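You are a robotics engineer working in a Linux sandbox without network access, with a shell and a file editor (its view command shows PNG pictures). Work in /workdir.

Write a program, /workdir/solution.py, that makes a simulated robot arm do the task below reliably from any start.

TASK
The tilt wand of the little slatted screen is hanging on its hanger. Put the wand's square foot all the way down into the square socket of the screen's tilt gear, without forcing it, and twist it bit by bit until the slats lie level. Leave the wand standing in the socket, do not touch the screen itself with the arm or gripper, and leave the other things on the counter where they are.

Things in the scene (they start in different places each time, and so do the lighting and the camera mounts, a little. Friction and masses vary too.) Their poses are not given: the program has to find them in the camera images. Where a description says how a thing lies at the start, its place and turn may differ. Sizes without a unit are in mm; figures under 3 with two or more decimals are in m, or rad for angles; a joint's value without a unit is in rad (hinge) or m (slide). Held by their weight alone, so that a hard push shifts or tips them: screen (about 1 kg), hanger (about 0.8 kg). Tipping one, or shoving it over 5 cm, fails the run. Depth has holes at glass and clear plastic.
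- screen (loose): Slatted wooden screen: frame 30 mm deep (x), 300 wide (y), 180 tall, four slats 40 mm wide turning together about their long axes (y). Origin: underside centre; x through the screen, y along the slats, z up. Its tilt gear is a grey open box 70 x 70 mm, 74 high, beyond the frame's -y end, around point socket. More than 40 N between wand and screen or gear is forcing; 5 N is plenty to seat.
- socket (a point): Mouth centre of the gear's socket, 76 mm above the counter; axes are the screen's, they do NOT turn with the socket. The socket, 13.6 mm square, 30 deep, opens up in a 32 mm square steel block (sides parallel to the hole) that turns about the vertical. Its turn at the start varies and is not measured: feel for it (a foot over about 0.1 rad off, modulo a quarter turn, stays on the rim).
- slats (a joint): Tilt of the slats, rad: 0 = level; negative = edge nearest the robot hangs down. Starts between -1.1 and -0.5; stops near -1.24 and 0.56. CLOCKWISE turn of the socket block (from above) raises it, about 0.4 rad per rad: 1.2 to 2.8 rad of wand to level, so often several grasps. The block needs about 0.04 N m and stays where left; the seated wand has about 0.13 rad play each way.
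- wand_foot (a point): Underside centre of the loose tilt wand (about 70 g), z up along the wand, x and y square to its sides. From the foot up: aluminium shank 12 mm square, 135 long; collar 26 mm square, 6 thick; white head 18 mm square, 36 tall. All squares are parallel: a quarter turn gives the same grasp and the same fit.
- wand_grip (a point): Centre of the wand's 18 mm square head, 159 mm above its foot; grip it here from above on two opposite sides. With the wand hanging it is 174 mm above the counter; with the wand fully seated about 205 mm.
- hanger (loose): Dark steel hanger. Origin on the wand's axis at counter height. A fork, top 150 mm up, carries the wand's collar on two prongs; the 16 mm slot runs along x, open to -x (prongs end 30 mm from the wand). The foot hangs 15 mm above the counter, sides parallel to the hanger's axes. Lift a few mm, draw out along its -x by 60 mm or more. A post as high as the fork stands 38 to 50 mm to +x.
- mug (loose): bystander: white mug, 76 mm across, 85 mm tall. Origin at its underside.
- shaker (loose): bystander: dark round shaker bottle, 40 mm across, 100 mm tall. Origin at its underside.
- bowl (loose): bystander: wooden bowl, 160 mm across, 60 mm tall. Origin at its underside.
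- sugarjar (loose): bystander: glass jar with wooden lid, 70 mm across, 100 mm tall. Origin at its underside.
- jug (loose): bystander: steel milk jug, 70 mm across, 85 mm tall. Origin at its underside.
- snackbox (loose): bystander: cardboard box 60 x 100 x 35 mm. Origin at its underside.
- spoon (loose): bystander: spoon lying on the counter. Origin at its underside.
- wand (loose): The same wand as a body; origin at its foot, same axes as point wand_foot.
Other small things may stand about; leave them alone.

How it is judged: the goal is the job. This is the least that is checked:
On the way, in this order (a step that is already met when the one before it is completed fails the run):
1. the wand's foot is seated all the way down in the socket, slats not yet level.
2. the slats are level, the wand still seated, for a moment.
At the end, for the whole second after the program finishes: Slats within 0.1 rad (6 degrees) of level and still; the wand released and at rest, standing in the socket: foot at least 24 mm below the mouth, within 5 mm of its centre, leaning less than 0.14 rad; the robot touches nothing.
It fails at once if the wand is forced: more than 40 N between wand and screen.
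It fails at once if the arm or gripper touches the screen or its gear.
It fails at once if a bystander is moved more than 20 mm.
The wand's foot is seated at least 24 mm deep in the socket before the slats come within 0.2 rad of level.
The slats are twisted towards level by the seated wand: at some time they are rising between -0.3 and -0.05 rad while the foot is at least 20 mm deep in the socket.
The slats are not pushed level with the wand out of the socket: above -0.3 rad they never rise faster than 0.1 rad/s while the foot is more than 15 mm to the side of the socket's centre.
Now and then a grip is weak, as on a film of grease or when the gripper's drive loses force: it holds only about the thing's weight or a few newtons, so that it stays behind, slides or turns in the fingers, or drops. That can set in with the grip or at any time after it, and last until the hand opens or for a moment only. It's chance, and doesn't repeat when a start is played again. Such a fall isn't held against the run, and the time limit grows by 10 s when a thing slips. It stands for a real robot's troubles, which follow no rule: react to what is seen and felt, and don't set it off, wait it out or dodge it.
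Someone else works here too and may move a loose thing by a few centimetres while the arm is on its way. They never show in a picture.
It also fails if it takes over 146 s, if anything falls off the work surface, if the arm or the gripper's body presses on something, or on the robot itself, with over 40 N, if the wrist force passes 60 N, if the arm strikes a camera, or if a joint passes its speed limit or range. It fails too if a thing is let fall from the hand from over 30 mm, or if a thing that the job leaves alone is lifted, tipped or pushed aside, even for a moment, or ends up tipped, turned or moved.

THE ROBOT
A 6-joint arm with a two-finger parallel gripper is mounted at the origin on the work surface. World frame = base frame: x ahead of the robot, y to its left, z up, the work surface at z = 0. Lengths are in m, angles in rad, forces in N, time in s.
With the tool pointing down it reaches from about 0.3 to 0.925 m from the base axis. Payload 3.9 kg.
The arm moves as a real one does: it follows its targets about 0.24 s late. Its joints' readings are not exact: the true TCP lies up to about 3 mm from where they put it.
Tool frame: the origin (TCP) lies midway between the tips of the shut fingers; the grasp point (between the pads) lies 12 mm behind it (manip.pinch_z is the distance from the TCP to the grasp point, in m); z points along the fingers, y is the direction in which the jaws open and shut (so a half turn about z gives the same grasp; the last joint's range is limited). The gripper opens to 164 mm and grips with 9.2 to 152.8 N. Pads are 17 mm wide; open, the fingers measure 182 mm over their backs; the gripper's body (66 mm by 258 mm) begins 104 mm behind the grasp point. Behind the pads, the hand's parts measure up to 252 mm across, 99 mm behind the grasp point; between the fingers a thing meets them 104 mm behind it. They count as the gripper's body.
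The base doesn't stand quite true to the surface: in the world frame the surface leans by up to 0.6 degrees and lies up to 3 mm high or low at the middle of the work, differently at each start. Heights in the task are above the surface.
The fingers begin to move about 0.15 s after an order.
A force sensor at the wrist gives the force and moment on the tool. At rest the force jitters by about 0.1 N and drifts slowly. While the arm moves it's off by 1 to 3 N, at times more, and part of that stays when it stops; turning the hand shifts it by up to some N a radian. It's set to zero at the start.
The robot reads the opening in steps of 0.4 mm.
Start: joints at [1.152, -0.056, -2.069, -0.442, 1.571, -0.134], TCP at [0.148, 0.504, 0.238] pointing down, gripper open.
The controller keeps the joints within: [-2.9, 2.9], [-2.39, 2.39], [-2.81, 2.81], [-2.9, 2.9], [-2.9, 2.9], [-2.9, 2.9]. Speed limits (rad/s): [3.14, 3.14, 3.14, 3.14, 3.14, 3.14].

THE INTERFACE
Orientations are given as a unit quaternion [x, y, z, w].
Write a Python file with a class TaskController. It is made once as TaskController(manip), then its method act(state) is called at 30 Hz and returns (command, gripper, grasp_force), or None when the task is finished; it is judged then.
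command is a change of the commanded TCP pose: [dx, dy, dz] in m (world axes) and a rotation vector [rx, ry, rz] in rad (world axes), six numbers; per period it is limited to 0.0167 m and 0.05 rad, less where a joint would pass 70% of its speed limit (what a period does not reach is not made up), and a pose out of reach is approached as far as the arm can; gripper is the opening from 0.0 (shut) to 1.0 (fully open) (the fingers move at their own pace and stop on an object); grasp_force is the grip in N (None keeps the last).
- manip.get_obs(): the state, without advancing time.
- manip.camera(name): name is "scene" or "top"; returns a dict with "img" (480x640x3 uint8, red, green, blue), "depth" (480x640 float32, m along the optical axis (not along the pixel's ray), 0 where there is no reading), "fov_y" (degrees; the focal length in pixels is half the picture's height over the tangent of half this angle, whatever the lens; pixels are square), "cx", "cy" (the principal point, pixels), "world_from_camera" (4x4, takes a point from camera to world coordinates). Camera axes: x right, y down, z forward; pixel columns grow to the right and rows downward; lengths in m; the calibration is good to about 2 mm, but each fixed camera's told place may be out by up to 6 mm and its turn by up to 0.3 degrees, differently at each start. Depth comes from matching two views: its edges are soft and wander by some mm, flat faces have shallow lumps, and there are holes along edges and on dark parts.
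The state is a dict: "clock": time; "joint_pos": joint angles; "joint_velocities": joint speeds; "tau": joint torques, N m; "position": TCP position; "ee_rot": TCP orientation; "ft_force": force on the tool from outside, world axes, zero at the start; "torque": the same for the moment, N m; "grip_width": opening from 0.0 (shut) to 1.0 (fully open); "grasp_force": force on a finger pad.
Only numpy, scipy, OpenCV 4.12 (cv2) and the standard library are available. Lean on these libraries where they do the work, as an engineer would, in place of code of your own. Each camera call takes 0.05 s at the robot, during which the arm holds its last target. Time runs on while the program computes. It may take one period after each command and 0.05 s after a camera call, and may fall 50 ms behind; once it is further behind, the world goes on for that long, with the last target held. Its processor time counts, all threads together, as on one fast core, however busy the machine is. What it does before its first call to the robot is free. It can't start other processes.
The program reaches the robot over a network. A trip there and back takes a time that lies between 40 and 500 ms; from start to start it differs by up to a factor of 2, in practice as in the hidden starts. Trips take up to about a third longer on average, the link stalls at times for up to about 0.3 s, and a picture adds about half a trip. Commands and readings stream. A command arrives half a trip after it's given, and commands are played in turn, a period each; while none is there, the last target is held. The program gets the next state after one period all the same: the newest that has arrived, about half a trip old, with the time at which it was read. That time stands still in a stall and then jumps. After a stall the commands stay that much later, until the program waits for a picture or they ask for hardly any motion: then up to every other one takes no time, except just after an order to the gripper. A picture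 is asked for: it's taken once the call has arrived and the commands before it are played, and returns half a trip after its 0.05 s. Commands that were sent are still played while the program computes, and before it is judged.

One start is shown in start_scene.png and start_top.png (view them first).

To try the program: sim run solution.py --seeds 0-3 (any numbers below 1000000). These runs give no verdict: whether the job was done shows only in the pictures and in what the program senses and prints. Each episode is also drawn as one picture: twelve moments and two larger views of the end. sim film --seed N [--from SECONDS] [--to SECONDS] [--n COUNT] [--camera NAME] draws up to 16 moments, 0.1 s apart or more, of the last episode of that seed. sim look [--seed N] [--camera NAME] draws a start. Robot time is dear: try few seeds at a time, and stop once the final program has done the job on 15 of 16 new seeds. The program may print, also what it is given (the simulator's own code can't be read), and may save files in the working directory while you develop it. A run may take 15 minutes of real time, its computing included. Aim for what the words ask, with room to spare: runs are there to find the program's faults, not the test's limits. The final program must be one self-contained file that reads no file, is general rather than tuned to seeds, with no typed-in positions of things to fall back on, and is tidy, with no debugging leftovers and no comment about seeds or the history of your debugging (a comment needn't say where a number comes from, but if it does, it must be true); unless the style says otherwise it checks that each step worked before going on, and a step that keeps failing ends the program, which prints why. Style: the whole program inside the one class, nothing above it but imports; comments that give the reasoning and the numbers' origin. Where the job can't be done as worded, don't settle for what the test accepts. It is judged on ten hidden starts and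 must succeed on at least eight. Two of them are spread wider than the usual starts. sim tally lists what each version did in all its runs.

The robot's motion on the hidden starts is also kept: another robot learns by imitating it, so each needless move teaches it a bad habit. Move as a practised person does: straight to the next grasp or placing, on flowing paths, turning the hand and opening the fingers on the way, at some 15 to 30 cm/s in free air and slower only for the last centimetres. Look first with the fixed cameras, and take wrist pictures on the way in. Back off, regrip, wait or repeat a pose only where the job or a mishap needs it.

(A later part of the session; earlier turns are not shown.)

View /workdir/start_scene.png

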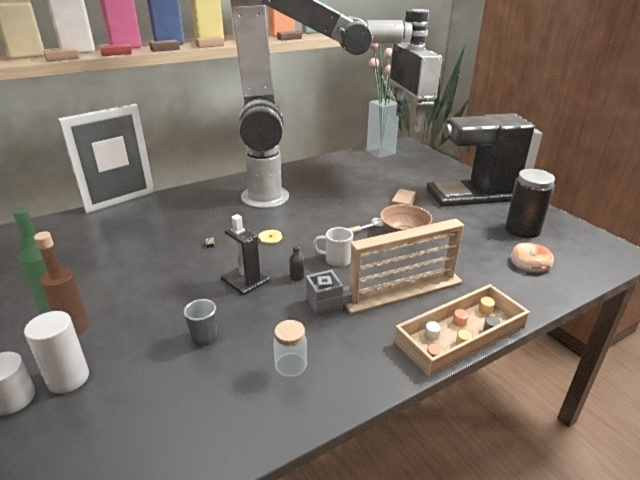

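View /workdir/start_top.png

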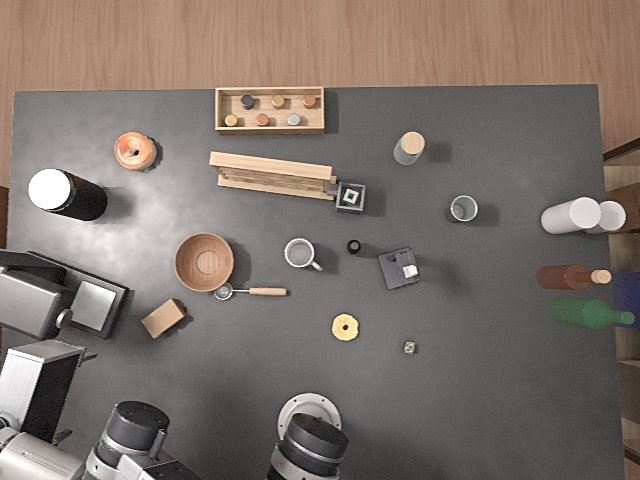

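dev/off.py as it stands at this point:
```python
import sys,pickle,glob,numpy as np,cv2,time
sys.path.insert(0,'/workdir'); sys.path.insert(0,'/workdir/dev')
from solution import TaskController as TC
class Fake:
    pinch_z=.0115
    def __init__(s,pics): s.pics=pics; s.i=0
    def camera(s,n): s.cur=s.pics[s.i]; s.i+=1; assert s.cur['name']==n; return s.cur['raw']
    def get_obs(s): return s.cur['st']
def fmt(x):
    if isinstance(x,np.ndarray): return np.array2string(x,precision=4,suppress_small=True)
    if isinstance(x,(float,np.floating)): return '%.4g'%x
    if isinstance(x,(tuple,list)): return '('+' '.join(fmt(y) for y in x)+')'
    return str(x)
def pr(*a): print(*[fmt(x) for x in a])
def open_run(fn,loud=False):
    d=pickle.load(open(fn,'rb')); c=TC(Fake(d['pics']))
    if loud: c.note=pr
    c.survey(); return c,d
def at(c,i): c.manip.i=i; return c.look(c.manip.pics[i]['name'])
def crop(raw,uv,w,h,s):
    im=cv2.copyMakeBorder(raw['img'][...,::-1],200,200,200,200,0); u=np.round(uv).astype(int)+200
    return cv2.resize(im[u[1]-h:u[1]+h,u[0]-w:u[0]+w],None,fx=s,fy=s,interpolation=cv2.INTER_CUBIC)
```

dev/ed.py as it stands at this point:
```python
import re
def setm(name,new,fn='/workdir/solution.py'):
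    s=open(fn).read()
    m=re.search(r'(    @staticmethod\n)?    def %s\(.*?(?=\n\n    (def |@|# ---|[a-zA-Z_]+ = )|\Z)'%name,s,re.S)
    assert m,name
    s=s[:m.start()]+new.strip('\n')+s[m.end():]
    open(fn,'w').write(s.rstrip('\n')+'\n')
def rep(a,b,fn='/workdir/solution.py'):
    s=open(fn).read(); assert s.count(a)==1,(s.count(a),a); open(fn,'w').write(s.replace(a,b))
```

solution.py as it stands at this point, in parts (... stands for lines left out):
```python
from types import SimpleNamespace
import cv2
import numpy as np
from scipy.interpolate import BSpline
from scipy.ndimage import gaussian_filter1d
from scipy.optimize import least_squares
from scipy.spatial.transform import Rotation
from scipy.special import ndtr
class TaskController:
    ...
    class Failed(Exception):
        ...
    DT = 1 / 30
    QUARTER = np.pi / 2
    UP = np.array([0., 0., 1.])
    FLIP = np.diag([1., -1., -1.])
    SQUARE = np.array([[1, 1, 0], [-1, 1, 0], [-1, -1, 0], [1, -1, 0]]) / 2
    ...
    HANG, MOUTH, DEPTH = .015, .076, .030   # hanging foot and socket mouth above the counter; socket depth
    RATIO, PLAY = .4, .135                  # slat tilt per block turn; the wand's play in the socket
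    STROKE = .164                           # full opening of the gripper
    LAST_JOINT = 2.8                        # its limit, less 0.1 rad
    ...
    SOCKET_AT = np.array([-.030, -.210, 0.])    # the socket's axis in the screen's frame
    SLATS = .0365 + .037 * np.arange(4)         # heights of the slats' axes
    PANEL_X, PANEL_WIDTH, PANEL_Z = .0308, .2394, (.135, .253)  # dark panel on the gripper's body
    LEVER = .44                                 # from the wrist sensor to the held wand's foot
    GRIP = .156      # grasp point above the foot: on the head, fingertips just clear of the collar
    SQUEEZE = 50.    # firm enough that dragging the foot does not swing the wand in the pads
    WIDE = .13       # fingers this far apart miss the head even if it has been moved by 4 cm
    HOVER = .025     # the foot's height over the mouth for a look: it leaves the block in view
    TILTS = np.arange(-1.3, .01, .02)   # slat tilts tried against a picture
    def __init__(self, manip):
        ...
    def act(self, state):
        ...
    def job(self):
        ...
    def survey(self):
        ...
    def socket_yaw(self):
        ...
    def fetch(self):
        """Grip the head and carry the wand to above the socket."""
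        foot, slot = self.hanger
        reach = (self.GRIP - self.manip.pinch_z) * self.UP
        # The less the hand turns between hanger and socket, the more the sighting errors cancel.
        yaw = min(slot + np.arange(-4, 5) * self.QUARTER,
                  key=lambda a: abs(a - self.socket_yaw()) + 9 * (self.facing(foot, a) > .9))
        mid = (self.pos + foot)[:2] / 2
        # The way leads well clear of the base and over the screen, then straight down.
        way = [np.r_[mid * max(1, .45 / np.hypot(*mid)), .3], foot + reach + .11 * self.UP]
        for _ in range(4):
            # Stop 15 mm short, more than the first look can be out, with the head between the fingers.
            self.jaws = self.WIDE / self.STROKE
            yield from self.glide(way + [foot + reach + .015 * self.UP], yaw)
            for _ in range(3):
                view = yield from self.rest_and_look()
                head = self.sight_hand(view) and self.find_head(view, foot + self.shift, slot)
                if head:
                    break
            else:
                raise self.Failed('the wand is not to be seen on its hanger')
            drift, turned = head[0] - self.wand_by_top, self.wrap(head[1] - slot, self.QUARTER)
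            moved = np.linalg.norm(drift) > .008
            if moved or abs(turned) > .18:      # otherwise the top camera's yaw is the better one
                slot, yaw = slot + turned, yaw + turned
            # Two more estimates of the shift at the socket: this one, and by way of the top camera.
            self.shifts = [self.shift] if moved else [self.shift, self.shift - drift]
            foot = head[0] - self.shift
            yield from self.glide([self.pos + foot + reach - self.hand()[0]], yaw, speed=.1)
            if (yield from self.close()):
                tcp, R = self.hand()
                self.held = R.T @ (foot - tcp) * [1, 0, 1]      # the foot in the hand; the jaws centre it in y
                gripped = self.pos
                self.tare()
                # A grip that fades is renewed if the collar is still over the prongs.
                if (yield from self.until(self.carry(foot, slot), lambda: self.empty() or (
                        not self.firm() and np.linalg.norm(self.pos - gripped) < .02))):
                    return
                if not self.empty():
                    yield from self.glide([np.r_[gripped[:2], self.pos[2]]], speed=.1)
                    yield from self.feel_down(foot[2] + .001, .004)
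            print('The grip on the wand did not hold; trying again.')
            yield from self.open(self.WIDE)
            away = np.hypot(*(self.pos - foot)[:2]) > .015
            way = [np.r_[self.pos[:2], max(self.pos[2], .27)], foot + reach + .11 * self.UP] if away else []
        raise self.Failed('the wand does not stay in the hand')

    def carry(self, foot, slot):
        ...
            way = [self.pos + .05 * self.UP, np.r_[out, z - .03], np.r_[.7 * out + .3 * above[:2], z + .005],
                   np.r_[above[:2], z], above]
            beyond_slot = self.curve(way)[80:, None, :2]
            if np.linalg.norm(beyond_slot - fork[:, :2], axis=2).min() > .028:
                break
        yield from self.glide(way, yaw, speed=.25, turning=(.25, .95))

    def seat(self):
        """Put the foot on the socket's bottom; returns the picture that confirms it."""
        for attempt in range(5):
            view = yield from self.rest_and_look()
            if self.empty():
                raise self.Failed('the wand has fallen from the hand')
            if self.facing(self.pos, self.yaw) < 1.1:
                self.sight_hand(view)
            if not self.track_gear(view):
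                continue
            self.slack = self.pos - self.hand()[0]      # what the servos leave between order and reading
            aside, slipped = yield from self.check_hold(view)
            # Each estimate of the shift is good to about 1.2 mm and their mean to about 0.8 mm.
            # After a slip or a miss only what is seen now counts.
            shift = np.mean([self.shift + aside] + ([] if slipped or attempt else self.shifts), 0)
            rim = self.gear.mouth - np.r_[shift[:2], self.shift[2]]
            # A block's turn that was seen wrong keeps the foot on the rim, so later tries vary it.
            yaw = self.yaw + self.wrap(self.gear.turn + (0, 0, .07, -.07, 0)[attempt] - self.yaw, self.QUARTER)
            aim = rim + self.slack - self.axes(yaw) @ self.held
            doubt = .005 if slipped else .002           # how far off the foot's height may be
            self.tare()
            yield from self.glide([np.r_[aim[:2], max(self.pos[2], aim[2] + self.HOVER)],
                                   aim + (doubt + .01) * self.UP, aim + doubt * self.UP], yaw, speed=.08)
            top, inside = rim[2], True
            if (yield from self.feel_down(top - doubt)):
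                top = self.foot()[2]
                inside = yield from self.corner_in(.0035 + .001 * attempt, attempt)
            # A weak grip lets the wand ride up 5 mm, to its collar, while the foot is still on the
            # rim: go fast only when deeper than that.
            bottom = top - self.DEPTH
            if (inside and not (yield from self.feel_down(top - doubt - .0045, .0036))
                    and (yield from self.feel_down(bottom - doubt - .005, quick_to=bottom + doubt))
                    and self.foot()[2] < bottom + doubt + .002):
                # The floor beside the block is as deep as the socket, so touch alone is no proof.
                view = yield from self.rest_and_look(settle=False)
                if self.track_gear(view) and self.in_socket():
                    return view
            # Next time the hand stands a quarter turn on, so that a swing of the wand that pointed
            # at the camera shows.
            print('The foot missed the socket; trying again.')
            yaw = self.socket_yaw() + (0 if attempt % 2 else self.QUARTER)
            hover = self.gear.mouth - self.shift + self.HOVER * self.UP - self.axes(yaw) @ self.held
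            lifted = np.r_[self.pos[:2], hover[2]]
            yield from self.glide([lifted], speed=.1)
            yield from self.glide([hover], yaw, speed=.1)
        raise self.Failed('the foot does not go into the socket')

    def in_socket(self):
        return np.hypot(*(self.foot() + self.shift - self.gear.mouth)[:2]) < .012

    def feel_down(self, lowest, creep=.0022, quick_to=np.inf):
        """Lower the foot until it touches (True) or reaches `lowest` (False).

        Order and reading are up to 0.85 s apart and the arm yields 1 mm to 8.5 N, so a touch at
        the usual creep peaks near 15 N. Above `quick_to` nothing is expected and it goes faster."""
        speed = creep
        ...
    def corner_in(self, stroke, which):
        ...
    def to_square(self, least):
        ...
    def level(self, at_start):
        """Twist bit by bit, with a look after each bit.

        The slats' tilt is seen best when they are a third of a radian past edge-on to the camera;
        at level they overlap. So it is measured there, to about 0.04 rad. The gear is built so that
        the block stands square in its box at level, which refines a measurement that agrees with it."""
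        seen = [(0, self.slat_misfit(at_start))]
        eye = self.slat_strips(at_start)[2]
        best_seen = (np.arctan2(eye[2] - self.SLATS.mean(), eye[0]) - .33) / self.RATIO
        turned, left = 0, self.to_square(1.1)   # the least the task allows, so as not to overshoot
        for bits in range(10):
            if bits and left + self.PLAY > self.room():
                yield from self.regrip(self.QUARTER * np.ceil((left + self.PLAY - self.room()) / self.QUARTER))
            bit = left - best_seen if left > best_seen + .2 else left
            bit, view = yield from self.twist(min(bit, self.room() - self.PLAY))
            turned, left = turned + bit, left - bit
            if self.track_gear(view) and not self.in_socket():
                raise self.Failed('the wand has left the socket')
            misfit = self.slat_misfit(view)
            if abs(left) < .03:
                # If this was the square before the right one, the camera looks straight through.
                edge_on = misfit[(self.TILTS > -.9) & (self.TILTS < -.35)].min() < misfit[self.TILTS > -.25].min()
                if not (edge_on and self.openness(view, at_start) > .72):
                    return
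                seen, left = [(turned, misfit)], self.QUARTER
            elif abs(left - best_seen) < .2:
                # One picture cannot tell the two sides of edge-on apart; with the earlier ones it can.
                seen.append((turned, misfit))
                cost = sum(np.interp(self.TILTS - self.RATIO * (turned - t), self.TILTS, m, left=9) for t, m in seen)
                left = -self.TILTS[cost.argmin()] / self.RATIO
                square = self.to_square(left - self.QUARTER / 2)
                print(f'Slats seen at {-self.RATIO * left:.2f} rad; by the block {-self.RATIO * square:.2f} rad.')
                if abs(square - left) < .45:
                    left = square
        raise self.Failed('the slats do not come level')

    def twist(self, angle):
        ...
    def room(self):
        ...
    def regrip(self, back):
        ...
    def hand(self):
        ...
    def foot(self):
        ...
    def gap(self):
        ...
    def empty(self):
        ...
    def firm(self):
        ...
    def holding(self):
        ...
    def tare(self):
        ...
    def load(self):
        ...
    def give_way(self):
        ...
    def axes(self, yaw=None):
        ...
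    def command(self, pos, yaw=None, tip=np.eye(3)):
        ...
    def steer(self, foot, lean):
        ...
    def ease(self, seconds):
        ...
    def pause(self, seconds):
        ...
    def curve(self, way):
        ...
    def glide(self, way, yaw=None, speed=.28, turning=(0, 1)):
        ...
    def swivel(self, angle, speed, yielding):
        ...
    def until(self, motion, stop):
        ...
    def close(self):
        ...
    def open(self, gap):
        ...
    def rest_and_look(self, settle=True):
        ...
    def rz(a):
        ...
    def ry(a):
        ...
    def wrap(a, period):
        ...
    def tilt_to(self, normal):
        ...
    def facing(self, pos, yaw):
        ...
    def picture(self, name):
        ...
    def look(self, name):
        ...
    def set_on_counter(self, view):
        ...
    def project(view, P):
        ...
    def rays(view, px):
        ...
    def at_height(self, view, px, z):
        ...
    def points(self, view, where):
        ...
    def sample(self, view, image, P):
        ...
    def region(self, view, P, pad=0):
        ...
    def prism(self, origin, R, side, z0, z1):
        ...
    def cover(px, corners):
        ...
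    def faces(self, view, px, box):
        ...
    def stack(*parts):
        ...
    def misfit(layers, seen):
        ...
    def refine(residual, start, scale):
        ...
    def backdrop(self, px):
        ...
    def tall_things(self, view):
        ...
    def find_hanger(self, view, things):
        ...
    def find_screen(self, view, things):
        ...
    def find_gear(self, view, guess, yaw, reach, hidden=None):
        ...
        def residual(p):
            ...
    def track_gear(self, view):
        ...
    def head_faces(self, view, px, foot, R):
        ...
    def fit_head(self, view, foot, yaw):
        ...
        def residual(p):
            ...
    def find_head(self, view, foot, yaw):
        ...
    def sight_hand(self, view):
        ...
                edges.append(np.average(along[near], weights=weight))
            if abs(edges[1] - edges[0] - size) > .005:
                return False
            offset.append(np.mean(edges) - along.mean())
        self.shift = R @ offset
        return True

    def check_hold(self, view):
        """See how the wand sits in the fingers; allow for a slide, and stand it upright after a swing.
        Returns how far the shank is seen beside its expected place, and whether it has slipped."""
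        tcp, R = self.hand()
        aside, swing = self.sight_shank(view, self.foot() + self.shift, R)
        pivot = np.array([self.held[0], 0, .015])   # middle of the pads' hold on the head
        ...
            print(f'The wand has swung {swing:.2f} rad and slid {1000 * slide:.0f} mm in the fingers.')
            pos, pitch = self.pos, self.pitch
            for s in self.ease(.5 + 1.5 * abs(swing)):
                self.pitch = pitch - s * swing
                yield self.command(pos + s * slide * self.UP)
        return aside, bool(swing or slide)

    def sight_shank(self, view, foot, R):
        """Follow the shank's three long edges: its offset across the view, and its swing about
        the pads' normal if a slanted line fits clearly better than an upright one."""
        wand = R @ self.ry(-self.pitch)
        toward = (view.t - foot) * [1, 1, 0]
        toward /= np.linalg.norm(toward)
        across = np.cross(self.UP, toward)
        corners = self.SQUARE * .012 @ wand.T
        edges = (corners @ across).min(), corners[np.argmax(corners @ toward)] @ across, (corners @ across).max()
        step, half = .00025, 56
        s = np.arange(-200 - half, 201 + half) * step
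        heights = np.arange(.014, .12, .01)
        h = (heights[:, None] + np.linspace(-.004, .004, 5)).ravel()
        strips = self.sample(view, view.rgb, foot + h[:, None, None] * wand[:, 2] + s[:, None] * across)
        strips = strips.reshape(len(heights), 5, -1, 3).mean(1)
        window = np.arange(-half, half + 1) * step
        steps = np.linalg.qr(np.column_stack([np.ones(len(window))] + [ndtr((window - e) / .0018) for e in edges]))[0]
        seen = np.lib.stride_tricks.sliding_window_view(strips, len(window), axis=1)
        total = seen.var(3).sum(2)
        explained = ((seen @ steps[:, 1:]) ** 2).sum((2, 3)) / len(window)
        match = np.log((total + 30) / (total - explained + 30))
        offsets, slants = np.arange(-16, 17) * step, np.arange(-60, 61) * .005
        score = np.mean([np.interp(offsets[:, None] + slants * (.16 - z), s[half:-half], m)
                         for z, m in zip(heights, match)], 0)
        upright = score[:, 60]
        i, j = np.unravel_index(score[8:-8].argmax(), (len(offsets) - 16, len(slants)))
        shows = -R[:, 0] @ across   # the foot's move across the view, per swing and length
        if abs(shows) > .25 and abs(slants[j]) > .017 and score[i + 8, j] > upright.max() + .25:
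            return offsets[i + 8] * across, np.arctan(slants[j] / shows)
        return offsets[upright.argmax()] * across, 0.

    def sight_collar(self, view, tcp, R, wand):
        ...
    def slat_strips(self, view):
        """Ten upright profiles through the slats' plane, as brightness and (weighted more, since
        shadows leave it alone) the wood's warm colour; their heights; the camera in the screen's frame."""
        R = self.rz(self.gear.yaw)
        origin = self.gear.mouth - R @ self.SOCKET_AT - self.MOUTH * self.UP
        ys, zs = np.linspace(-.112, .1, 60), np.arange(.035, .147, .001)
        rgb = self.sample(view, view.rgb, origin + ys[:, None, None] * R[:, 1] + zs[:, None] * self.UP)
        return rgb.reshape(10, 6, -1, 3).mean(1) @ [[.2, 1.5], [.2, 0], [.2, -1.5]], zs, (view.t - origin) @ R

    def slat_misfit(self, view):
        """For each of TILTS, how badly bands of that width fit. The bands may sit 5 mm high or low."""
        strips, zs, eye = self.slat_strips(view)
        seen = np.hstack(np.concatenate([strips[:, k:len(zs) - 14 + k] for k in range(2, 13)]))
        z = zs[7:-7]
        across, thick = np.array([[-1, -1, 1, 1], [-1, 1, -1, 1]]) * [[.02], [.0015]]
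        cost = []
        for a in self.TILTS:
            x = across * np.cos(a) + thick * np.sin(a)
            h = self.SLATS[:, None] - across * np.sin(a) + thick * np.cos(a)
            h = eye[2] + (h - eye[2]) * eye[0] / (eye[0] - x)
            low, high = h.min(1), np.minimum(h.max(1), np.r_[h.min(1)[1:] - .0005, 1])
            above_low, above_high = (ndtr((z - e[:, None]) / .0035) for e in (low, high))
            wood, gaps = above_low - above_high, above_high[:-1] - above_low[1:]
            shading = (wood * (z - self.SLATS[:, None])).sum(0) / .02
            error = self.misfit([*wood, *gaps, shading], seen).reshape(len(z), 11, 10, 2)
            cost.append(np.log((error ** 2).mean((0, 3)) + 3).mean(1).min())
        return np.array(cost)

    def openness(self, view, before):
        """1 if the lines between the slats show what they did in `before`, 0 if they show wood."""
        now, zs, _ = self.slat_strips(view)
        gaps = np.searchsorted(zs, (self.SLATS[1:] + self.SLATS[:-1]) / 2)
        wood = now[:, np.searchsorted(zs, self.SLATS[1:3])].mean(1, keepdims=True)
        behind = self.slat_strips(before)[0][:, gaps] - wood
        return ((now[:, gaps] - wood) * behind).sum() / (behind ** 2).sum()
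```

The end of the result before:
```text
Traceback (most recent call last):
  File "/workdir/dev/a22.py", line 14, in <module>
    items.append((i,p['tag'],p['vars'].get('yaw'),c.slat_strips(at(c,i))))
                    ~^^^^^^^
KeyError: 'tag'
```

```bash
cd /workdir && sed -i "s/p\['tag'\]/p.get('tag','')/g; s/p\['vars'\]/p.get('vars',{})/g" dev/a22.py && python3 dev/a22.py
```

```text
data/r_80091.pkl 1.1605730193564132 [('job/survey/picture', None), ('job/survey/picture', None), ('job/fetch/rest_and_look/look/picture', np.float64(-0.1676693083248486)), ('job/seat/rest_and_look/look/picture', np.float64(-0.2909335606096648)), ('job/level/twist/rest_and_look/look/picture', np.float64(-1.5895750565092917)), ('job/level/twist/rest_and_look/look/picture', np.float64(-0.4920657360410059)), ('job/level/twist/rest_and_look/look/picture', np.float64(-1.5895750565092912))]
o_c0 1 2.104 0 -0.8415
o_c1 1 2.11 0 -0.8439
o_c2 1 1.399 0 -0.5595
o_c3 1 2.175 0 -0.87
o_616 1 2.106 0 -0.8423
o_594 1 2.101 0 -0.8404
x2_7294 1 1.486 0 -0.5942
x2_7294 5 1.486 0.1029 -0.5531
x2_7294 6 1.486 0.3529 -0.4531
x2_7294 7 1.486 0.6029 -0.3531
x2_7294 8 1.486 0.8529 -0.2531
x2_7294 9 1.486 1.103 -0.1531
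x2_7294 10 1.486 1.353 -0.05307
x2_7294 11 1.486 1.603 0.04693
x2_7294 12 1.486 1.853 0.1469
x2_7294 13 1.486 2.103 0.2469
x2_7294 14 1.486 2.353 0.3469
x2_7294 15 1.486 2.603 0.4469
x2_7294 16 1.486 2.853 0.5469
f_51972 1 1.893 0 -0.7571
f_51972 5 1.893 0.1184 -0.7098
f_51972 6 1.893 0.3684 -0.6098
f_51972 7 1.893 0.6184 -0.5098
f_51972 8 1.893 0.8684 -0.4098
f_51972 9 1.893 1.118 -0.3098
f_51972 10 1.893 1.368 -0.2098
f_51972 11 1.893 1.618 -0.1098
f_51972 12 1.893 1.868 -0.009753
f_51972 13 1.893 2.118 0.09025
f_51972 14 1.893 2.368 0.1902
f_51972 15 1.893 2.618 0.2902
f_51972 16 1.893 2.868 0.3902
f_51972 17 1.893 3.118 0.4902
f_51972 18 1.893 3.368 0.5902
f_51972 19 1.893 3.618 0.6902
f_51972 20 1.893 3.868 0.7902
f_51972 21 1.893 4.118 0.8902
f_51972 22 1.893 4.368 0.9902
r_6675 1 1.873 0 -0.7494
r_6675 4 1.873 1.015 -0.3432
r_6675 5 1.873 1.873 -4.441e-16
r_80091 1 1.161 0 -0.4642
r_80091 4 1.161 1.163 0.001104
r_80091 5 1.161 1.637 0.1904
r_80091 6 1.161 2.734 0.6294
r_97484 1 2.309 0 -0.9234
r_97484 5 2.309 1.293 -0.4063
r_97484 6 2.309 2.309 -6.968e-06
r_63052 1 1.437 0 -0.5747
r_63052 4 1.437 0.3893 -0.419
r_63052 5 1.437 1.437 -7.105e-16
r_72321 1 2.595 0 -1.038
r_72321 4 2.595 1.863 -0.2926
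r_72321 5 2.595 2.604 0.003447
r_86359 1 1.774 0 -0.7098
r_86359 5 1.774 0.5984 -0.4704
r_86359 6 1.774 1.774 -4.083e-07
r_2856 1 2.613 0 -1.045
r_2856 5 2.613 1.59 -0.4094
r_2856 6 2.613 2.613 -1.776e-16
inj_66218 1 1.917 0 -0.7668
inj_66218 4 1.917 1.151 -0.3063
inj_66218 5 1.917 1.917 -0
inj_71078 1 1.387 0 -0.5549
inj_71078 4 1.387 0.4683 -0.3676
inj_71078 5 1.387 1.387 6.217e-16
inj_73967 1 2.223 0 -0.8893
inj_73967 4 2.223 0.9867 -0.4946
inj_73967 5 2.223 2.223 7.105e-16
inj_96295 1 2.629 0 -1.051
inj_96295 4 2.629 1.058 -0.6283
inj_96295 5 2.629 1.67 -0.3834
inj_96295 6 2.629 2.629 -3.553e-16
r_87415 1 1.899 0 -0.7595
r_87415 4 1.899 0.9289 -0.388
r_87415 5 1.899 1.899 8.882e-17
r_85832 1 2.301 0 -0.9204
r_85832 4 2.301 1.341 -0.384
r_85832 5 2.301 2.301 5.329e-16
r_70686 1 2.043 0 -0.8172
r_70686 4 2.043 0.8493 -0.4775
r_70686 5 2.043 2.043 -5.329e-16
r_4243 1 2.166 0 -0.8664
r_4243 4 2.166 1.193 -0.3891
r_4243 5 2.166 2.166 -1.776e-16
r_75162 1 1.339 0 -0.5356
r_75162 4 1.339 0.5169 -0.3288
r_75162 5 1.339 1.339 1.776e-16
r_99741 1 1.297 0 -0.5189
r_99741 4 1.297 1.297 5.329e-16
r_78488 1 1.396 0 -0.5583
r_78488 4 1.396 0.45 -0.3783
r_78488 5 1.396 1.396 -7.994e-16
r_63810 1 2.434 0 -0.9737
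r_63810 5 2.434 1.429 -0.4022
r_63810 6 2.434 2.434 -3.553e-16
r_85754 1 1.445 0 -0.5778
r_85754 6 1.445 0.2332 -0.4846
r_85754 7 1.445 1.445 -1.776e-16
slid_65569 1 1.379 0 -0.5516
slid_65569 5 1.379 1.379 -2.665e-16
swung_60028 1 2.064 0 -0.8258
swung_60028 6 2.064 0.8058 -0.5034
swung_60028 7 2.064 1.456 -0.2434
```

```bash
cd /workdir && cat > dev/a23.py <<'E'
from off import *
from scipy.special import ndtr
D=pickle.load(open('dev/slats.pk','rb'))
D=[(n,i,-.4*(s+(np.pi/2 if '80091' in n else 0)-t),S) for n,i,s,t,S in D if not(n=='r_80091' and i==5)]
D=[x for x in D if x[2]<.06]
c=TC.__new__(TC)
def mis(S,b0,b1,w,lo=7,shade=True):
    strips,zs,eye=S
    seen=np.stack([strips[:,k:len(zs)-14+k] for k in range(2,13)]); z=zs[7:-7]
    keep=z>=zs[lo]; z=z[keep]; seen=seen[:,:,keep]
    across,thick=np.array([[-1,-1,1,1],[-1,1,-1,1]])*[[.02],[.0015]]
    cost=[]
    for a in c.TILTS:
        x=across*np.cos(a)+thick*np.sin(a); h=c.SLATS[:,None]-across*np.sin(a)+thick*np.cos(a)
        h=eye[2]+(h-eye[2])*eye[0]/(eye[0]-x)
        low,high=h.min(1),np.minimum(h.max(1),np.r_[h.min(1)[1:]-.0005,1])
        E=0
        for ch,b,ww in((0,b0,1),(1,b1,w)):
            al,ah=(ndtr((z-e[:,None])/b) for e in(low,high))
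            wood,gaps=al-ah,ah[:-1]-al[1:]
            sh=(wood*(z-c.SLATS[:,None])).sum(0)/.02
            e=c.misfit([*wood,*gaps]+[sh]*shade,seen[...,ch].reshape(110,-1).T).reshape(len(z),11,10)
            E=E+ww*ww*(e**2).mean(0)
        cost.append(np.log(E/2+3).mean(1).min())
    return np.array(cost)
if __name__=='__main__':
  for args in [(.0035,.0035,1),(.0035,.006,1),(.0035,.008,1),(.0035,.01,1),(.003,.008,1),(.004,.008,1),(.0035,.008,2),(.0035,.008,.5),(.0035,.008,1,20),(.0035,.008,2,20),(.0035,.008,1,7,False),(.0035,.008,1,20,False)]:
    r=[]
    for n,i,a,S in D:
        m=mis(S,*args); eye=S[2]; e=-np.arctan2(eye[2]-c.SLATS.mean(),eye[0])
        k=(c.TILTS>e)==(a>e)
        r.append((a-e,c.TILTS[k][m[k].argmin()]-a,np.interp(a,c.TILTS,m)-m.min(),a))
    r=np.array(r); out=[]
    for lo,hi in((-1,-.15),(-.15,.15),(.15,.45)):
        q=r[(r[:,0]>lo)&(r[:,0]<=hi)]; out.append('| n%d bias %.3f sd %.3f max %.2f exc %.2f %.2f'%(len(q),q[:,1].mean(),q[:,1].std(),abs(q[:,1]).max(),q[:,2].mean(),q[:,2].max()))
    print(str(args).ljust(30),*out)
E
OMP_NUM_THREADS=1 python3 dev/a23.py
```

```text
(0.0035, 0.0035, 1)            | n9 bias -0.028 sd 0.052 max 0.10 exc 0.16 0.44 | n21 bias -0.025 sd 0.129 max 0.30 exc 0.29 1.26 | n30 bias -0.005 sd 0.058 max 0.23 exc 0.13 0.67
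(0.0035, 0.006, 1)             | n9 bias 0.006 sd 0.057 max 0.11 exc 0.08 0.41 | n21 bias -0.001 sd 0.090 max 0.27 exc 0.17 1.23 | n30 bias -0.003 sd 0.078 max 0.29 exc 0.21 1.14
(0.0035, 0.008, 1)             | n9 bias 0.035 sd 0.072 max 0.15 exc 0.10 0.47 | n21 bias 0.007 sd 0.084 max 0.27 exc 0.17 1.20 | n30 bias -0.004 sd 0.086 max 0.33 exc 0.23 1.22
(0.0035, 0.01, 1)              | n9 bias 0.035 sd 0.096 max 0.21 exc 0.12 0.47 | n21 bias 0.004 sd 0.086 max 0.27 exc 0.17 1.18 | n30 bias -0.005 sd 0.088 max 0.33 exc 0.23 1.20
(0.003, 0.008, 1)              | n9 bias 0.006 sd 0.046 max 0.09 exc 0.08 0.46 | n21 bias -0.003 sd 0.098 max 0.29 exc 0.25 1.35 | n30 bias -0.003 sd 0.075 max 0.29 exc 0.22 1.17
(0.004, 0.008, 1)              | n9 bias 0.050 sd 0.119 max 0.22 exc 0.15 0.56 | n21 bias 0.013 sd 0.086 max 0.25 exc 0.13 1.01 | n30 bias -0.001 sd 0.106 max 0.37 exc 0.25 1.27
(0.0035, 0.008, 2)             | n9 bias 0.012 sd 0.047 max 0.10 exc 0.07 0.45 | n21 bias 0.003 sd 0.083 max 0.27 exc 0.15 1.22 | n30 bias -0.003 sd 0.081 max 0.29 exc 0.22 1.22
(0.0035, 0.008, 0.5)           | n9 bias 0.039 sd 0.101 max 0.21 exc 0.12 0.48 | n21 bias 0.006 sd 0.087 max 0.27 exc 0.18 1.19 | n30 bias -0.004 sd 0.088 max 0.33 exc 0.24 1.22
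(0.0035, 0.008, 1, 20)         | n9 bias 0.046 sd 0.115 max 0.23 exc 0.15 0.49 | n21 bias 0.008 sd 0.035 max 0.09 exc 0.08 0.33 | n30 bias -0.003 sd 0.083 max 0.31 exc 0.24 1.24
(0.0035, 0.008, 2, 20)         | n9 bias 0.028 sd 0.071 max 0.13 exc 0.10 0.49 | n21 bias -0.001 sd 0.045 max 0.10 exc 0.08 0.39 | n30 bias -0.002 sd 0.080 max 0.31 exc 0.22 1.22
(0.0035, 0.008, 1, 7, False)   | n9 bias 0.012 sd 0.067 max 0.19 exc 0.05 0.27 | n21 bias -0.024 sd 0.091 max 0.30 exc 0.11 0.35 | n30 bias -0.015 sd 0.081 max 0.31 exc 0.20 1.42
(0.0035, 0.008, 1, 20, False)  | n9 bias 0.046 sd 0.077 max 0.19 exc 0.09 0.46 | n21 bias -0.007 sd 0.055 max 0.13 exc 0.06 0.17 | n30 bias -0.019 sd 0.086 max 0.33 exc 0.22 1.41
```

```bash
cd /workdir && cat > dev/a24.py <<'E'
from a23 import *
V=[(.0035,.0035,1),(.0035,.0035,1,20),(.0035,.005,1,20),(.0035,.006,1,20),(.0035,.008,1,20),(.003,.006,1,20)]
R=[]
for n,i,a,S in D:
    eye=S[2]; e=-np.arctan2(eye[2]-c.SLATS.mean(),eye[0]); k=(c.TILTS>e)==(a>e); o=[]
    for args in V:
        m=mis(S,*args); o.append('%5.2f/%.2f'%(c.TILTS[k][m[k].argmin()]-a,np.interp(a,c.TILTS,m)-m.min()))
    R.append((a-e,n.ljust(12),i,'%.2f'%a,*o))
for r in sorted(R):
    if r[0]<.56: print('%.2f'%r[0],*r[1:])
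E
OMP_NUM_THREADS=1 python3 dev/a24.py
```

```text
-0.41 r_72321      1 -1.04 -0.08/0.15 -0.08/0.14 -0.10/0.33 -0.12/0.43 -0.18/0.49 -0.10/0.44
-0.34 inj_96295    1 -1.05  0.03/0.12  0.03/0.13  0.03/0.03  0.01/0.01  0.01/0.00  0.01/0.02
-0.32 r_80091      1 -1.09  0.05/0.05  0.05/0.07  0.09/0.09  0.09/0.10  0.19/0.15  0.09/0.06
-0.31 r_2856       1 -1.05  0.03/0.02  0.01/0.02  0.05/0.05  0.09/0.10  0.23/0.44  0.09/0.09
-0.24 r_63810      1 -0.97 -0.01/0.01  0.01/0.01  0.03/0.03  0.03/0.05  0.03/0.06  0.01/0.02
-0.21 r_85832      1 -0.92 -0.04/0.06 -0.04/0.05  0.00/0.00  0.04/0.03  0.08/0.13  0.02/0.01
-0.19 r_97484      1 -0.92 -0.06/0.26 -0.06/0.29 -0.04/0.13 -0.04/0.07 -0.04/0.05 -0.04/0.10
-0.15 o_616        1 -0.84 -0.08/0.33 -0.08/0.34 -0.06/0.06  0.00/0.00  0.08/0.06 -0.02/0.01
-0.15 o_c1         1 -0.84 -0.10/0.44 -0.10/0.48 -0.06/0.16 -0.04/0.04  0.00/0.00 -0.04/0.09
-0.15 r_4243       1 -0.87 -0.09/0.27 -0.09/0.24 -0.05/0.09 -0.03/0.03 -0.03/0.02 -0.05/0.05
-0.15 o_c3         1 -0.87 -0.05/0.20 -0.09/0.35 -0.07/0.21 -0.07/0.15 -0.07/0.12 -0.09/0.37
-0.14 o_594        1 -0.84 -0.04/0.11 -0.04/0.14 -0.02/0.05  0.02/0.04  0.02/0.08 -0.04/0.00
-0.13 inj_66218    1 -0.77 -0.03/0.05 -0.03/0.05 -0.01/0.01  0.05/0.05  0.05/0.09  0.01/0.01
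-0.08 o_c0         1 -0.84 -0.10/0.25 -0.10/0.30 -0.04/0.06  0.00/0.00  0.02/0.01 -0.04/0.03
-0.08 r_6675       1 -0.75 -0.11/0.23 -0.11/0.25 -0.03/0.04  0.03/0.01  0.05/0.04 -0.01/0.01
-0.07 inj_73967    1 -0.89 -0.11/0.51 -0.03/0.06  0.01/0.00  0.01/0.11 -0.01/0.26 -0.03/0.16
-0.06 f_51972      1 -0.76 -0.10/0.28 -0.08/0.23 -0.04/0.07 -0.02/0.01 -0.00/0.00 -0.06/0.10
-0.04 r_87415      1 -0.76 -0.30/0.64 -0.16/0.45 -0.10/0.08 -0.02/0.00  0.02/0.01 -0.04/0.01
-0.01 f_51972      5 -0.71 -0.13/0.33 -0.11/0.35 -0.09/0.14 -0.07/0.06 -0.03/0.03 -0.09/0.31
-0.01 r_70686      1 -0.82 -0.26/0.65 -0.10/0.06 -0.06/0.01 -0.02/0.00 -0.00/0.00 -0.06/0.02
0.01 swung_60028  1 -0.83  0.29/1.26  0.09/0.27  0.07/0.22  0.09/0.20  0.09/0.19  0.09/0.48
0.08 x2_7294      1 -0.59  0.03/0.02  0.03/0.07 -0.01/0.07 -0.03/0.09 -0.03/0.10  0.01/0.10
0.08 inj_96295    4 -0.63  0.09/0.09  0.07/0.09  0.01/0.01  0.01/0.00 -0.01/0.00  0.03/0.05
0.09 f_51972      6 -0.61  0.07/0.11  0.05/0.18  0.01/0.08 -0.01/0.07 -0.01/0.06  0.03/0.12
0.09 r_86359      1 -0.71  0.13/0.48  0.07/0.14  0.05/0.14  0.05/0.15  0.05/0.14  0.07/0.30
0.12 r_75162      1 -0.54  0.08/0.04  0.06/0.08  0.04/0.03  0.04/0.03  0.04/0.04  0.06/0.07
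0.12 x2_7294      5 -0.55 -0.03/0.01 -0.01/0.10 -0.03/0.11 -0.03/0.11 -0.03/0.10 -0.01/0.09
0.14 inj_71078    1 -0.55  0.05/0.10  0.07/0.12  0.05/0.07  0.05/0.04  0.01/0.02  0.01/0.09
0.14 r_80091      4 -0.63  0.05/0.15  0.03/0.07  0.01/0.03  0.01/0.02  0.01/0.02  0.03/0.07
0.15 r_78488      1 -0.56  0.06/0.41  0.06/0.43  0.04/0.37  0.04/0.35  0.04/0.33  0.04/0.61
0.17 r_63052      1 -0.57  0.05/0.41  0.05/0.32  0.05/0.29  0.05/0.26  0.05/0.24  0.03/0.34
0.19 f_51972      7 -0.51 -0.03/0.05 -0.05/0.11 -0.09/0.29 -0.11/0.40 -0.13/0.45 -0.07/0.33
0.22 x2_7294      6 -0.45 -0.01/0.01 -0.01/0.02 -0.01/0.02 -0.01/0.03 -0.01/0.03 -0.03/0.04
0.24 r_85754      1 -0.58  0.02/0.01 -0.00/0.03 -0.00/0.01 -0.00/0.01 -0.00/0.01 -0.00/0.01
0.24 o_c2         1 -0.56 -0.00/0.00 -0.00/0.00 -0.00/0.00 -0.02/0.01 -0.02/0.02 -0.00/0.00
0.27 slid_65569   1 -0.55  0.03/0.34  0.03/0.32  0.03/0.42  0.03/0.45  0.05/0.45  0.03/0.46
0.29 f_51972      8 -0.41 -0.15/0.32 -0.15/0.45 -0.19/0.70 -0.21/0.84 -0.23/0.90 -0.17/0.81
0.29 r_99741      1 -0.52  0.06/0.18  0.04/0.15  0.08/0.32  0.08/0.41  0.08/0.46  0.06/0.40
0.32 x2_7294      7 -0.35 -0.03/0.12 -0.03/0.12 -0.03/0.11 -0.03/0.11 -0.03/0.11 -0.05/0.11
0.33 r_63052      4 -0.42  0.02/0.06  0.02/0.05  0.04/0.12  0.04/0.17  0.04/0.20  0.04/0.14
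0.33 inj_66218    4 -0.31  0.03/0.05  0.03/0.04  0.03/0.05  0.03/0.06  0.03/0.06  0.03/0.08
0.33 r_4243       4 -0.39 -0.01/0.02 -0.01/0.02 -0.01/0.00  0.01/0.00  0.01/0.01  0.01/0.01
0.33 r_78488      4 -0.38  0.04/0.31  0.06/0.33  0.06/0.52  0.06/0.61  0.06/0.71  0.06/0.61
0.33 r_86359      5 -0.47  0.01/0.06  0.01/0.04  0.01/0.06  0.03/0.08  0.03/0.10  0.01/0.05
0.33 r_97484      5 -0.41  0.05/0.18  0.05/0.17  0.05/0.29  0.07/0.33  0.07/0.35  0.05/0.32
0.33 r_87415      4 -0.39 -0.05/0.11 -0.03/0.09 -0.05/0.05 -0.05/0.04 -0.05/0.04 -0.03/0.03
0.33 r_70686      4 -0.48 -0.02/0.05 -0.04/0.07 -0.02/0.03 -0.02/0.02 -0.02/0.01 -0.00/0.01
0.33 r_75162      4 -0.33  0.03/0.04  0.01/0.04  0.03/0.06  0.03/0.07  0.03/0.08  0.03/0.06
0.33 r_6675       4 -0.34  0.00/0.02  0.00/0.01  0.00/0.02  0.02/0.03  0.02/0.04  0.00/0.03
0.33 inj_96295    5 -0.38 -0.02/0.05 -0.02/0.04 -0.02/0.01 -0.02/0.00  0.02/0.01  0.00/0.00
0.33 inj_73967    4 -0.49  0.01/0.10  0.01/0.11  0.03/0.22  0.03/0.27  0.03/0.29  0.01/0.16
0.33 r_85832      4 -0.38  0.00/0.00  0.00/0.06  0.00/0.03  0.00/0.04  0.02/0.05  0.00/0.04
0.33 r_2856       5 -0.41  0.01/0.02  0.01/0.02  0.03/0.06  0.03/0.09  0.03/0.11  0.03/0.06
0.33 inj_71078    4 -0.37  0.03/0.11  0.03/0.09  0.05/0.19  0.05/0.24  0.05/0.25  0.05/0.26
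0.33 swung_60028  6 -0.50  0.02/0.05  0.02/0.10  0.04/0.14  0.04/0.17  0.04/0.19  0.04/0.20
0.33 r_85754      6 -0.48 -0.02/0.00 -0.02/0.01  0.00/0.01  0.00/0.01  0.00/0.01  0.00/0.00
0.33 r_63810      5 -0.40  0.02/0.02  0.00/0.00  0.02/0.04  0.02/0.06  0.02/0.08  0.02/0.05
0.33 r_72321      4 -0.29  0.03/0.30  0.03/0.33  0.03/0.42  0.05/0.45  0.05/0.46  0.03/0.51
0.39 f_51972      9 -0.31 -0.23/0.67 -0.23/0.79 -0.29/1.06 -0.31/1.20 -0.31/1.24 -0.27/1.22
0.42 x2_7294      8 -0.25 -0.05/0.22 -0.05/0.21 -0.05/0.16 -0.05/0.14 -0.05/0.13 -0.05/0.21
0.49 f_51972      10 -0.21 -0.33/1.08 -0.33/1.22 -0.39/1.46 -0.41/1.59 -0.41/1.61 -0.37/1.65
0.52 x2_7294      9 -0.15 -0.07/0.21 -0.09/0.23 -0.07/0.19 -0.07/0.17 -0.07/0.16 -0.07/0.30
```

```bash
cd /workdir && python3 - <<'E'
import sys; sys.path.insert(0,'dev')
from ed import *
rep("""                self.tare()
                # A grip that fades is renewed if the collar is still over the prongs.
                if (yield from self.until(self.carry(foot, slot), lambda: self.empty() or (
                        not self.firm() and np.linalg.norm(self.pos - gripped) < .02))):
                    return
                if not self.empty():
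                    yield from self.glide([np.r_[gripped[:2], self.pos[2]]], speed=.1)
                    yield from self.feel_down(foot[2] + .001, .004)
""","""                # A grip that is felt to fade is renewed as long as the fork is just below the collar.
                if (yield from self.until(self.carry(foot, slot), lambda: self.empty() or (
                        not self.firm() and np.linalg.norm(self.pos - gripped) < .012))):
                    return
""")
setm('seat','''
    def seat(self):
        """Put the foot on the socket's bottom; returns the picture that confirms it."""
        slid = 0.
        for attempt in range(5):
            view = yield from self.rest_and_look()
            if self.empty():
                raise self.Failed('the wand has fallen from the hand')
            if self.facing(self.pos, self.yaw) < 1.1:
                self.sight_hand(view)
            if not self.track_gear(view):
                continue
            self.slack = self.pos - self.hand()[0]      # what the servos leave between order and reading
            aside, slide = yield from self.check_hold(view, missed=attempt > 0)
            slid += slide
            # Each estimate of the shift is good to about 1.2 mm and their mean to about 0.8 mm.
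            # After a miss only what is seen now counts.
            shift = np.mean([self.shift + aside] + ([] if attempt else self.shifts), 0)
            rim = self.gear.mouth - np.r_[shift[:2], self.shift[2]]
            # A block's turn that was seen wrong keeps the foot on the rim, so later tries vary it.
            yaw = self.yaw + self.wrap(self.gear.turn + (0, 0, .07, -.07, 0)[attempt] - self.yaw, self.QUARTER)
            aim = rim + self.slack - self.axes(yaw) @ self.held
            # How much early or late the foot may touch: a slide is seen only roughly, and may be imagined.
            early, late = (.005, .002 + slid) if slid else (.002, .002)
            self.tare()
            yield from self.glide([np.r_[aim[:2], max(self.pos[2], aim[2] + self.HOVER)],
                                   aim + (early + .01) * self.UP, aim + early * self.UP], yaw, speed=.08)
            top, inside = rim[2], True
            if (yield from self.feel_down(top - late)):
                top, early, late = self.foot()[2], .002, .002
                inside = yield from self.corner_in(.0035 + .001 * attempt, attempt)
            # A weak grip lets the wand ride up by some 4 mm, to its collar, while the foot is still
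            # on the rim: go fast only when deeper than that.
            bottom = top - self.DEPTH
            if (inside and not (yield from self.feel_down(top - late - .0045, .0036))
                    and (yield from self.feel_down(bottom - late - .005, quick_to=bottom + early))
                    and self.foot()[2] < bottom + early + .002):
                # The floor beside the block is as deep as the socket, so touch alone is no proof.
                view = yield from self.rest_and_look(settle=False)
                if self.track_gear(view) and self.in_socket():
                    return view
            # Next time the hand stands a quarter turn on, so that a swing of the wand that pointed
            # at the camera shows.
            print('The foot missed the socket; trying again.')
            yaw = self.socket_yaw() + (0 if attempt % 2 else self.QUARTER)
            hover = self.gear.mouth - self.shift + self.HOVER * self.UP - self.axes(yaw) @ self.held
            lifted = np.r_[self.pos[:2], hover[2]]
            yield from self.glide([lifted], speed=.1)
            yield from self.glide([hover], yaw, speed=.1)
        raise self.Failed('the foot does not go into the socket')
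''')
setm('check_hold','''
    def check_hold(self, view, missed):
        """See how the wand sits in the fingers; returns how far the shank is seen beside its expected
        place, and how far it has slid. The screen's frame can pass for a slanting shank, so a swing
        is believed only if the foot has `missed` before; the hand then leans to stand the wand upright."""
        tcp, R = self.hand()
        aside, swing = self.sight_shank(view, self.foot() + self.shift, R, missed)
        pivot = np.array([self.held[0], 0, .015])   # middle of the pads' hold on the head
        self.held = pivot + self.ry(swing) @ (self.held - pivot)
        wand = self.ry(swing - self.pitch)
        slide = self.sight_collar(view, tcp + self.shift + aside, R, R @ wand)
        self.held = self.held - slide * wand[:, 2]
        if swing or slide:
            print(f'The wand has swung {swing:.2f} rad and slid {1000 * slide:.0f} mm in the fingers.')
            if abs(self.pitch - swing) > .4:    # leaning further brings the gripper's body near the screen
                raise self.Failed('the wand hangs too far askew in the fingers')
            pos, pitch = self.pos, self.pitch
            for s in self.ease(.5 + 1.5 * abs(swing)):
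                self.pitch = pitch - s * swing
                yield self.command(pos + s * slide * self.UP)
        return aside, slide
''')
rep("def sight_shank(self, view, foot, R):","def sight_shank(self, view, foot, R, may_swing):")
rep("if abs(shows) > .25 and abs(slants[j]) > .017 and","if may_swing and abs(shows) > .6 and abs(slants[j]) > .017 and")
setm('slat_misfit','''
    def slat_misfit(self, view):
        """For each of TILTS, how badly bands of that width fit. The bands may sit 5 mm high or low."""
        strips, zs, eye = self.slat_strips(view)
        seen = np.concatenate([strips[:, k:len(zs) - 10 + k] for k in range(11)]).T
        z = zs[5:-5]
        across, thick = np.array([[-1, -1, 1, 1], [-1, 1, -1, 1]]) * [[.02], [.0015]]
        cost = []
        for a in self.TILTS:
            x = across * np.cos(a) + thick * np.sin(a)
            h = self.SLATS[:, None] - across * np.sin(a) + thick * np.cos(a)
            h = eye[2] + (h - eye[2]) * eye[0] / (eye[0] - x)
            low, high = h.min(1), np.minimum(h.max(1), np.r_[h.min(1)[1:] - .0005, 1])
            errors = []
            for channel, blur in zip(seen, (.0035, .005)):      # the camera smears colour more than brightness
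                above_low, above_high = (ndtr((z - e[:, None]) / blur) for e in (low, high))
                wood, gaps = above_low - above_high, above_high[:-1] - above_low[1:]
                shading = (wood * (z - self.SLATS[:, None])).sum(0) / .02
                errors.append(self.misfit([*wood, *gaps, shading], channel).reshape(len(z), 11, 10))
            cost.append(np.log(np.square(errors).mean((0, 1)) + 3).mean(1).min())
        return np.array(cost)
''')
rep("""        ys, zs = np.linspace(-.112, .1, 60), np.arange(.035, .147, .001)
""","""        ys, zs = np.linspace(-.112, .1, 60), np.arange(.05, .145, .001)     # clear of posts and rails
""")
E
cat > dev/a25.py <<'E'
from off import *
D=pickle.load(open('dev/slats.pk','rb'))
runs={}
for n,i,s,t,S in D: runs.setdefault(n,[]).append((i,s+(np.pi/2 if '80091' in n else 0),t))
for n,it in runs.items():
    if len(it)<2 or n[0] in 'fx': continue
    c,d=open_run('data/%s.pkl'%n); s=it[0][1]
    v0=at(c,1); m0=c.slat_misfit(v0); out=[]
    for i,_,t in it[1:]:
        v=at(c,i); t0=time.time(); m=c.slat_misfit(v); t0=time.time()-t0; a=-.4*(s-t)
        if a<-.1:
            cost=m+np.interp(c.TILTS-.4*t,c.TILTS,m0,left=9); f=lambda x:np.interp(x,c.TILTS,cost,left=9,right=9)-cost.min()
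            far=abs(c.TILTS-a)>.18
            out.append('a=%.2f err %.2f exc %.2f far %.2f'%(a,c.TILTS[cost.argmin()]-a,f(a),cost[far].min()-cost.min()))
        eo=m[(c.TILTS>-.9)&(c.TILTS<-.35)].min()-m[c.TILTS>-.25].min()
        if a>-.1 or a<-.6: out.append('[a=%.2f edge %.2f open %.2f]'%(a,eo,c.openness(v,v0)))
    print(n.ljust(12),*out)
print(t0)
E
OMP_NUM_THREADS=1 python3 dev/a25.py
```

```text
r_6675       a=-0.34 err 0.00 exc 0.02 far 1.41 [a=-0.00 edge 0.51 open 0.17]
r_80091      a=-0.63 err 0.03 exc 0.04 far 0.72 [a=-0.63 edge -1.57 open 1.12] a=-0.44 err 0.02 exc 0.11 far 1.26 [a=0.00 edge -0.30 open -0.18]
r_97484      a=-0.41 err 0.03 exc 0.06 far 1.34 [a=-0.00 edge -0.08 open 0.03]
r_63052      a=-0.42 err 0.04 exc 0.40 far 1.31 [a=-0.00 edge 0.11 open -0.05]
r_72321      a=-0.29 err 0.03 exc 0.19 far 2.08 [a=0.00 edge 1.86 open 0.49]
r_86359      a=-0.47 err 0.03 exc 0.18 far 1.32 [a=-0.00 edge -0.11 open -0.29]
r_2856       a=-0.41 err 0.03 exc 0.10 far 1.13 [a=-0.00 edge 0.57 open -0.12]
inj_66218    a=-0.31 err 0.03 exc 0.05 far 0.88 [a=-0.00 edge 0.22 open 0.38]
inj_71078    a=-0.37 err 0.05 exc 0.28 far 1.24 [a=0.00 edge 1.32 open -0.00]
inj_73967    a=-0.49 err 0.01 exc 0.16 far 1.46 [a=0.00 edge -0.12 open 0.02]
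inj_96295    a=-0.63 err 0.01 exc 0.04 far 1.25 [a=-0.63 edge -1.10 open 1.10] a=-0.38 err 0.00 exc 0.01 far 1.70 [a=-0.00 edge 0.19 open 0.12]
r_87415      a=-0.39 err -0.05 exc 0.11 far 0.68 [a=0.00 edge 0.50 open 0.04]
r_85832      a=-0.38 err 0.00 exc 0.01 far 1.36 [a=0.00 edge 0.12 open 0.10]
r_70686      a=-0.48 err -0.02 exc 0.04 far 1.01 [a=-0.00 edge 0.66 open 0.35]
r_4243       a=-0.39 err -0.01 exc 0.03 far 0.93 [a=-0.00 edge 0.59 open -0.09]
r_75162      a=-0.33 err 0.03 exc 0.09 far 1.08 [a=0.00 edge 0.97 open 0.05]
r_99741      [a=0.00 edge 0.01 open -0.06]
r_78488      a=-0.38 err 0.06 exc 0.88 far 1.76 [a=-0.00 edge -0.06 open 0.05]
r_63810      a=-0.40 err 0.02 exc 0.07 far 1.35 [a=-0.00 edge -0.04 open 0.04]
r_85754      a=-0.48 err 0.00 exc 0.01 far 0.98 [a=-0.00 edge -0.07 open 0.07]
slid_65569   [a=-0.00 edge -0.33 open -0.13]
swung_60028  a=-0.50 err 0.04 exc 0.26 far 1.08 a=-0.24 err -0.10 exc 0.27 far 0.53
0.025370359420776367
```

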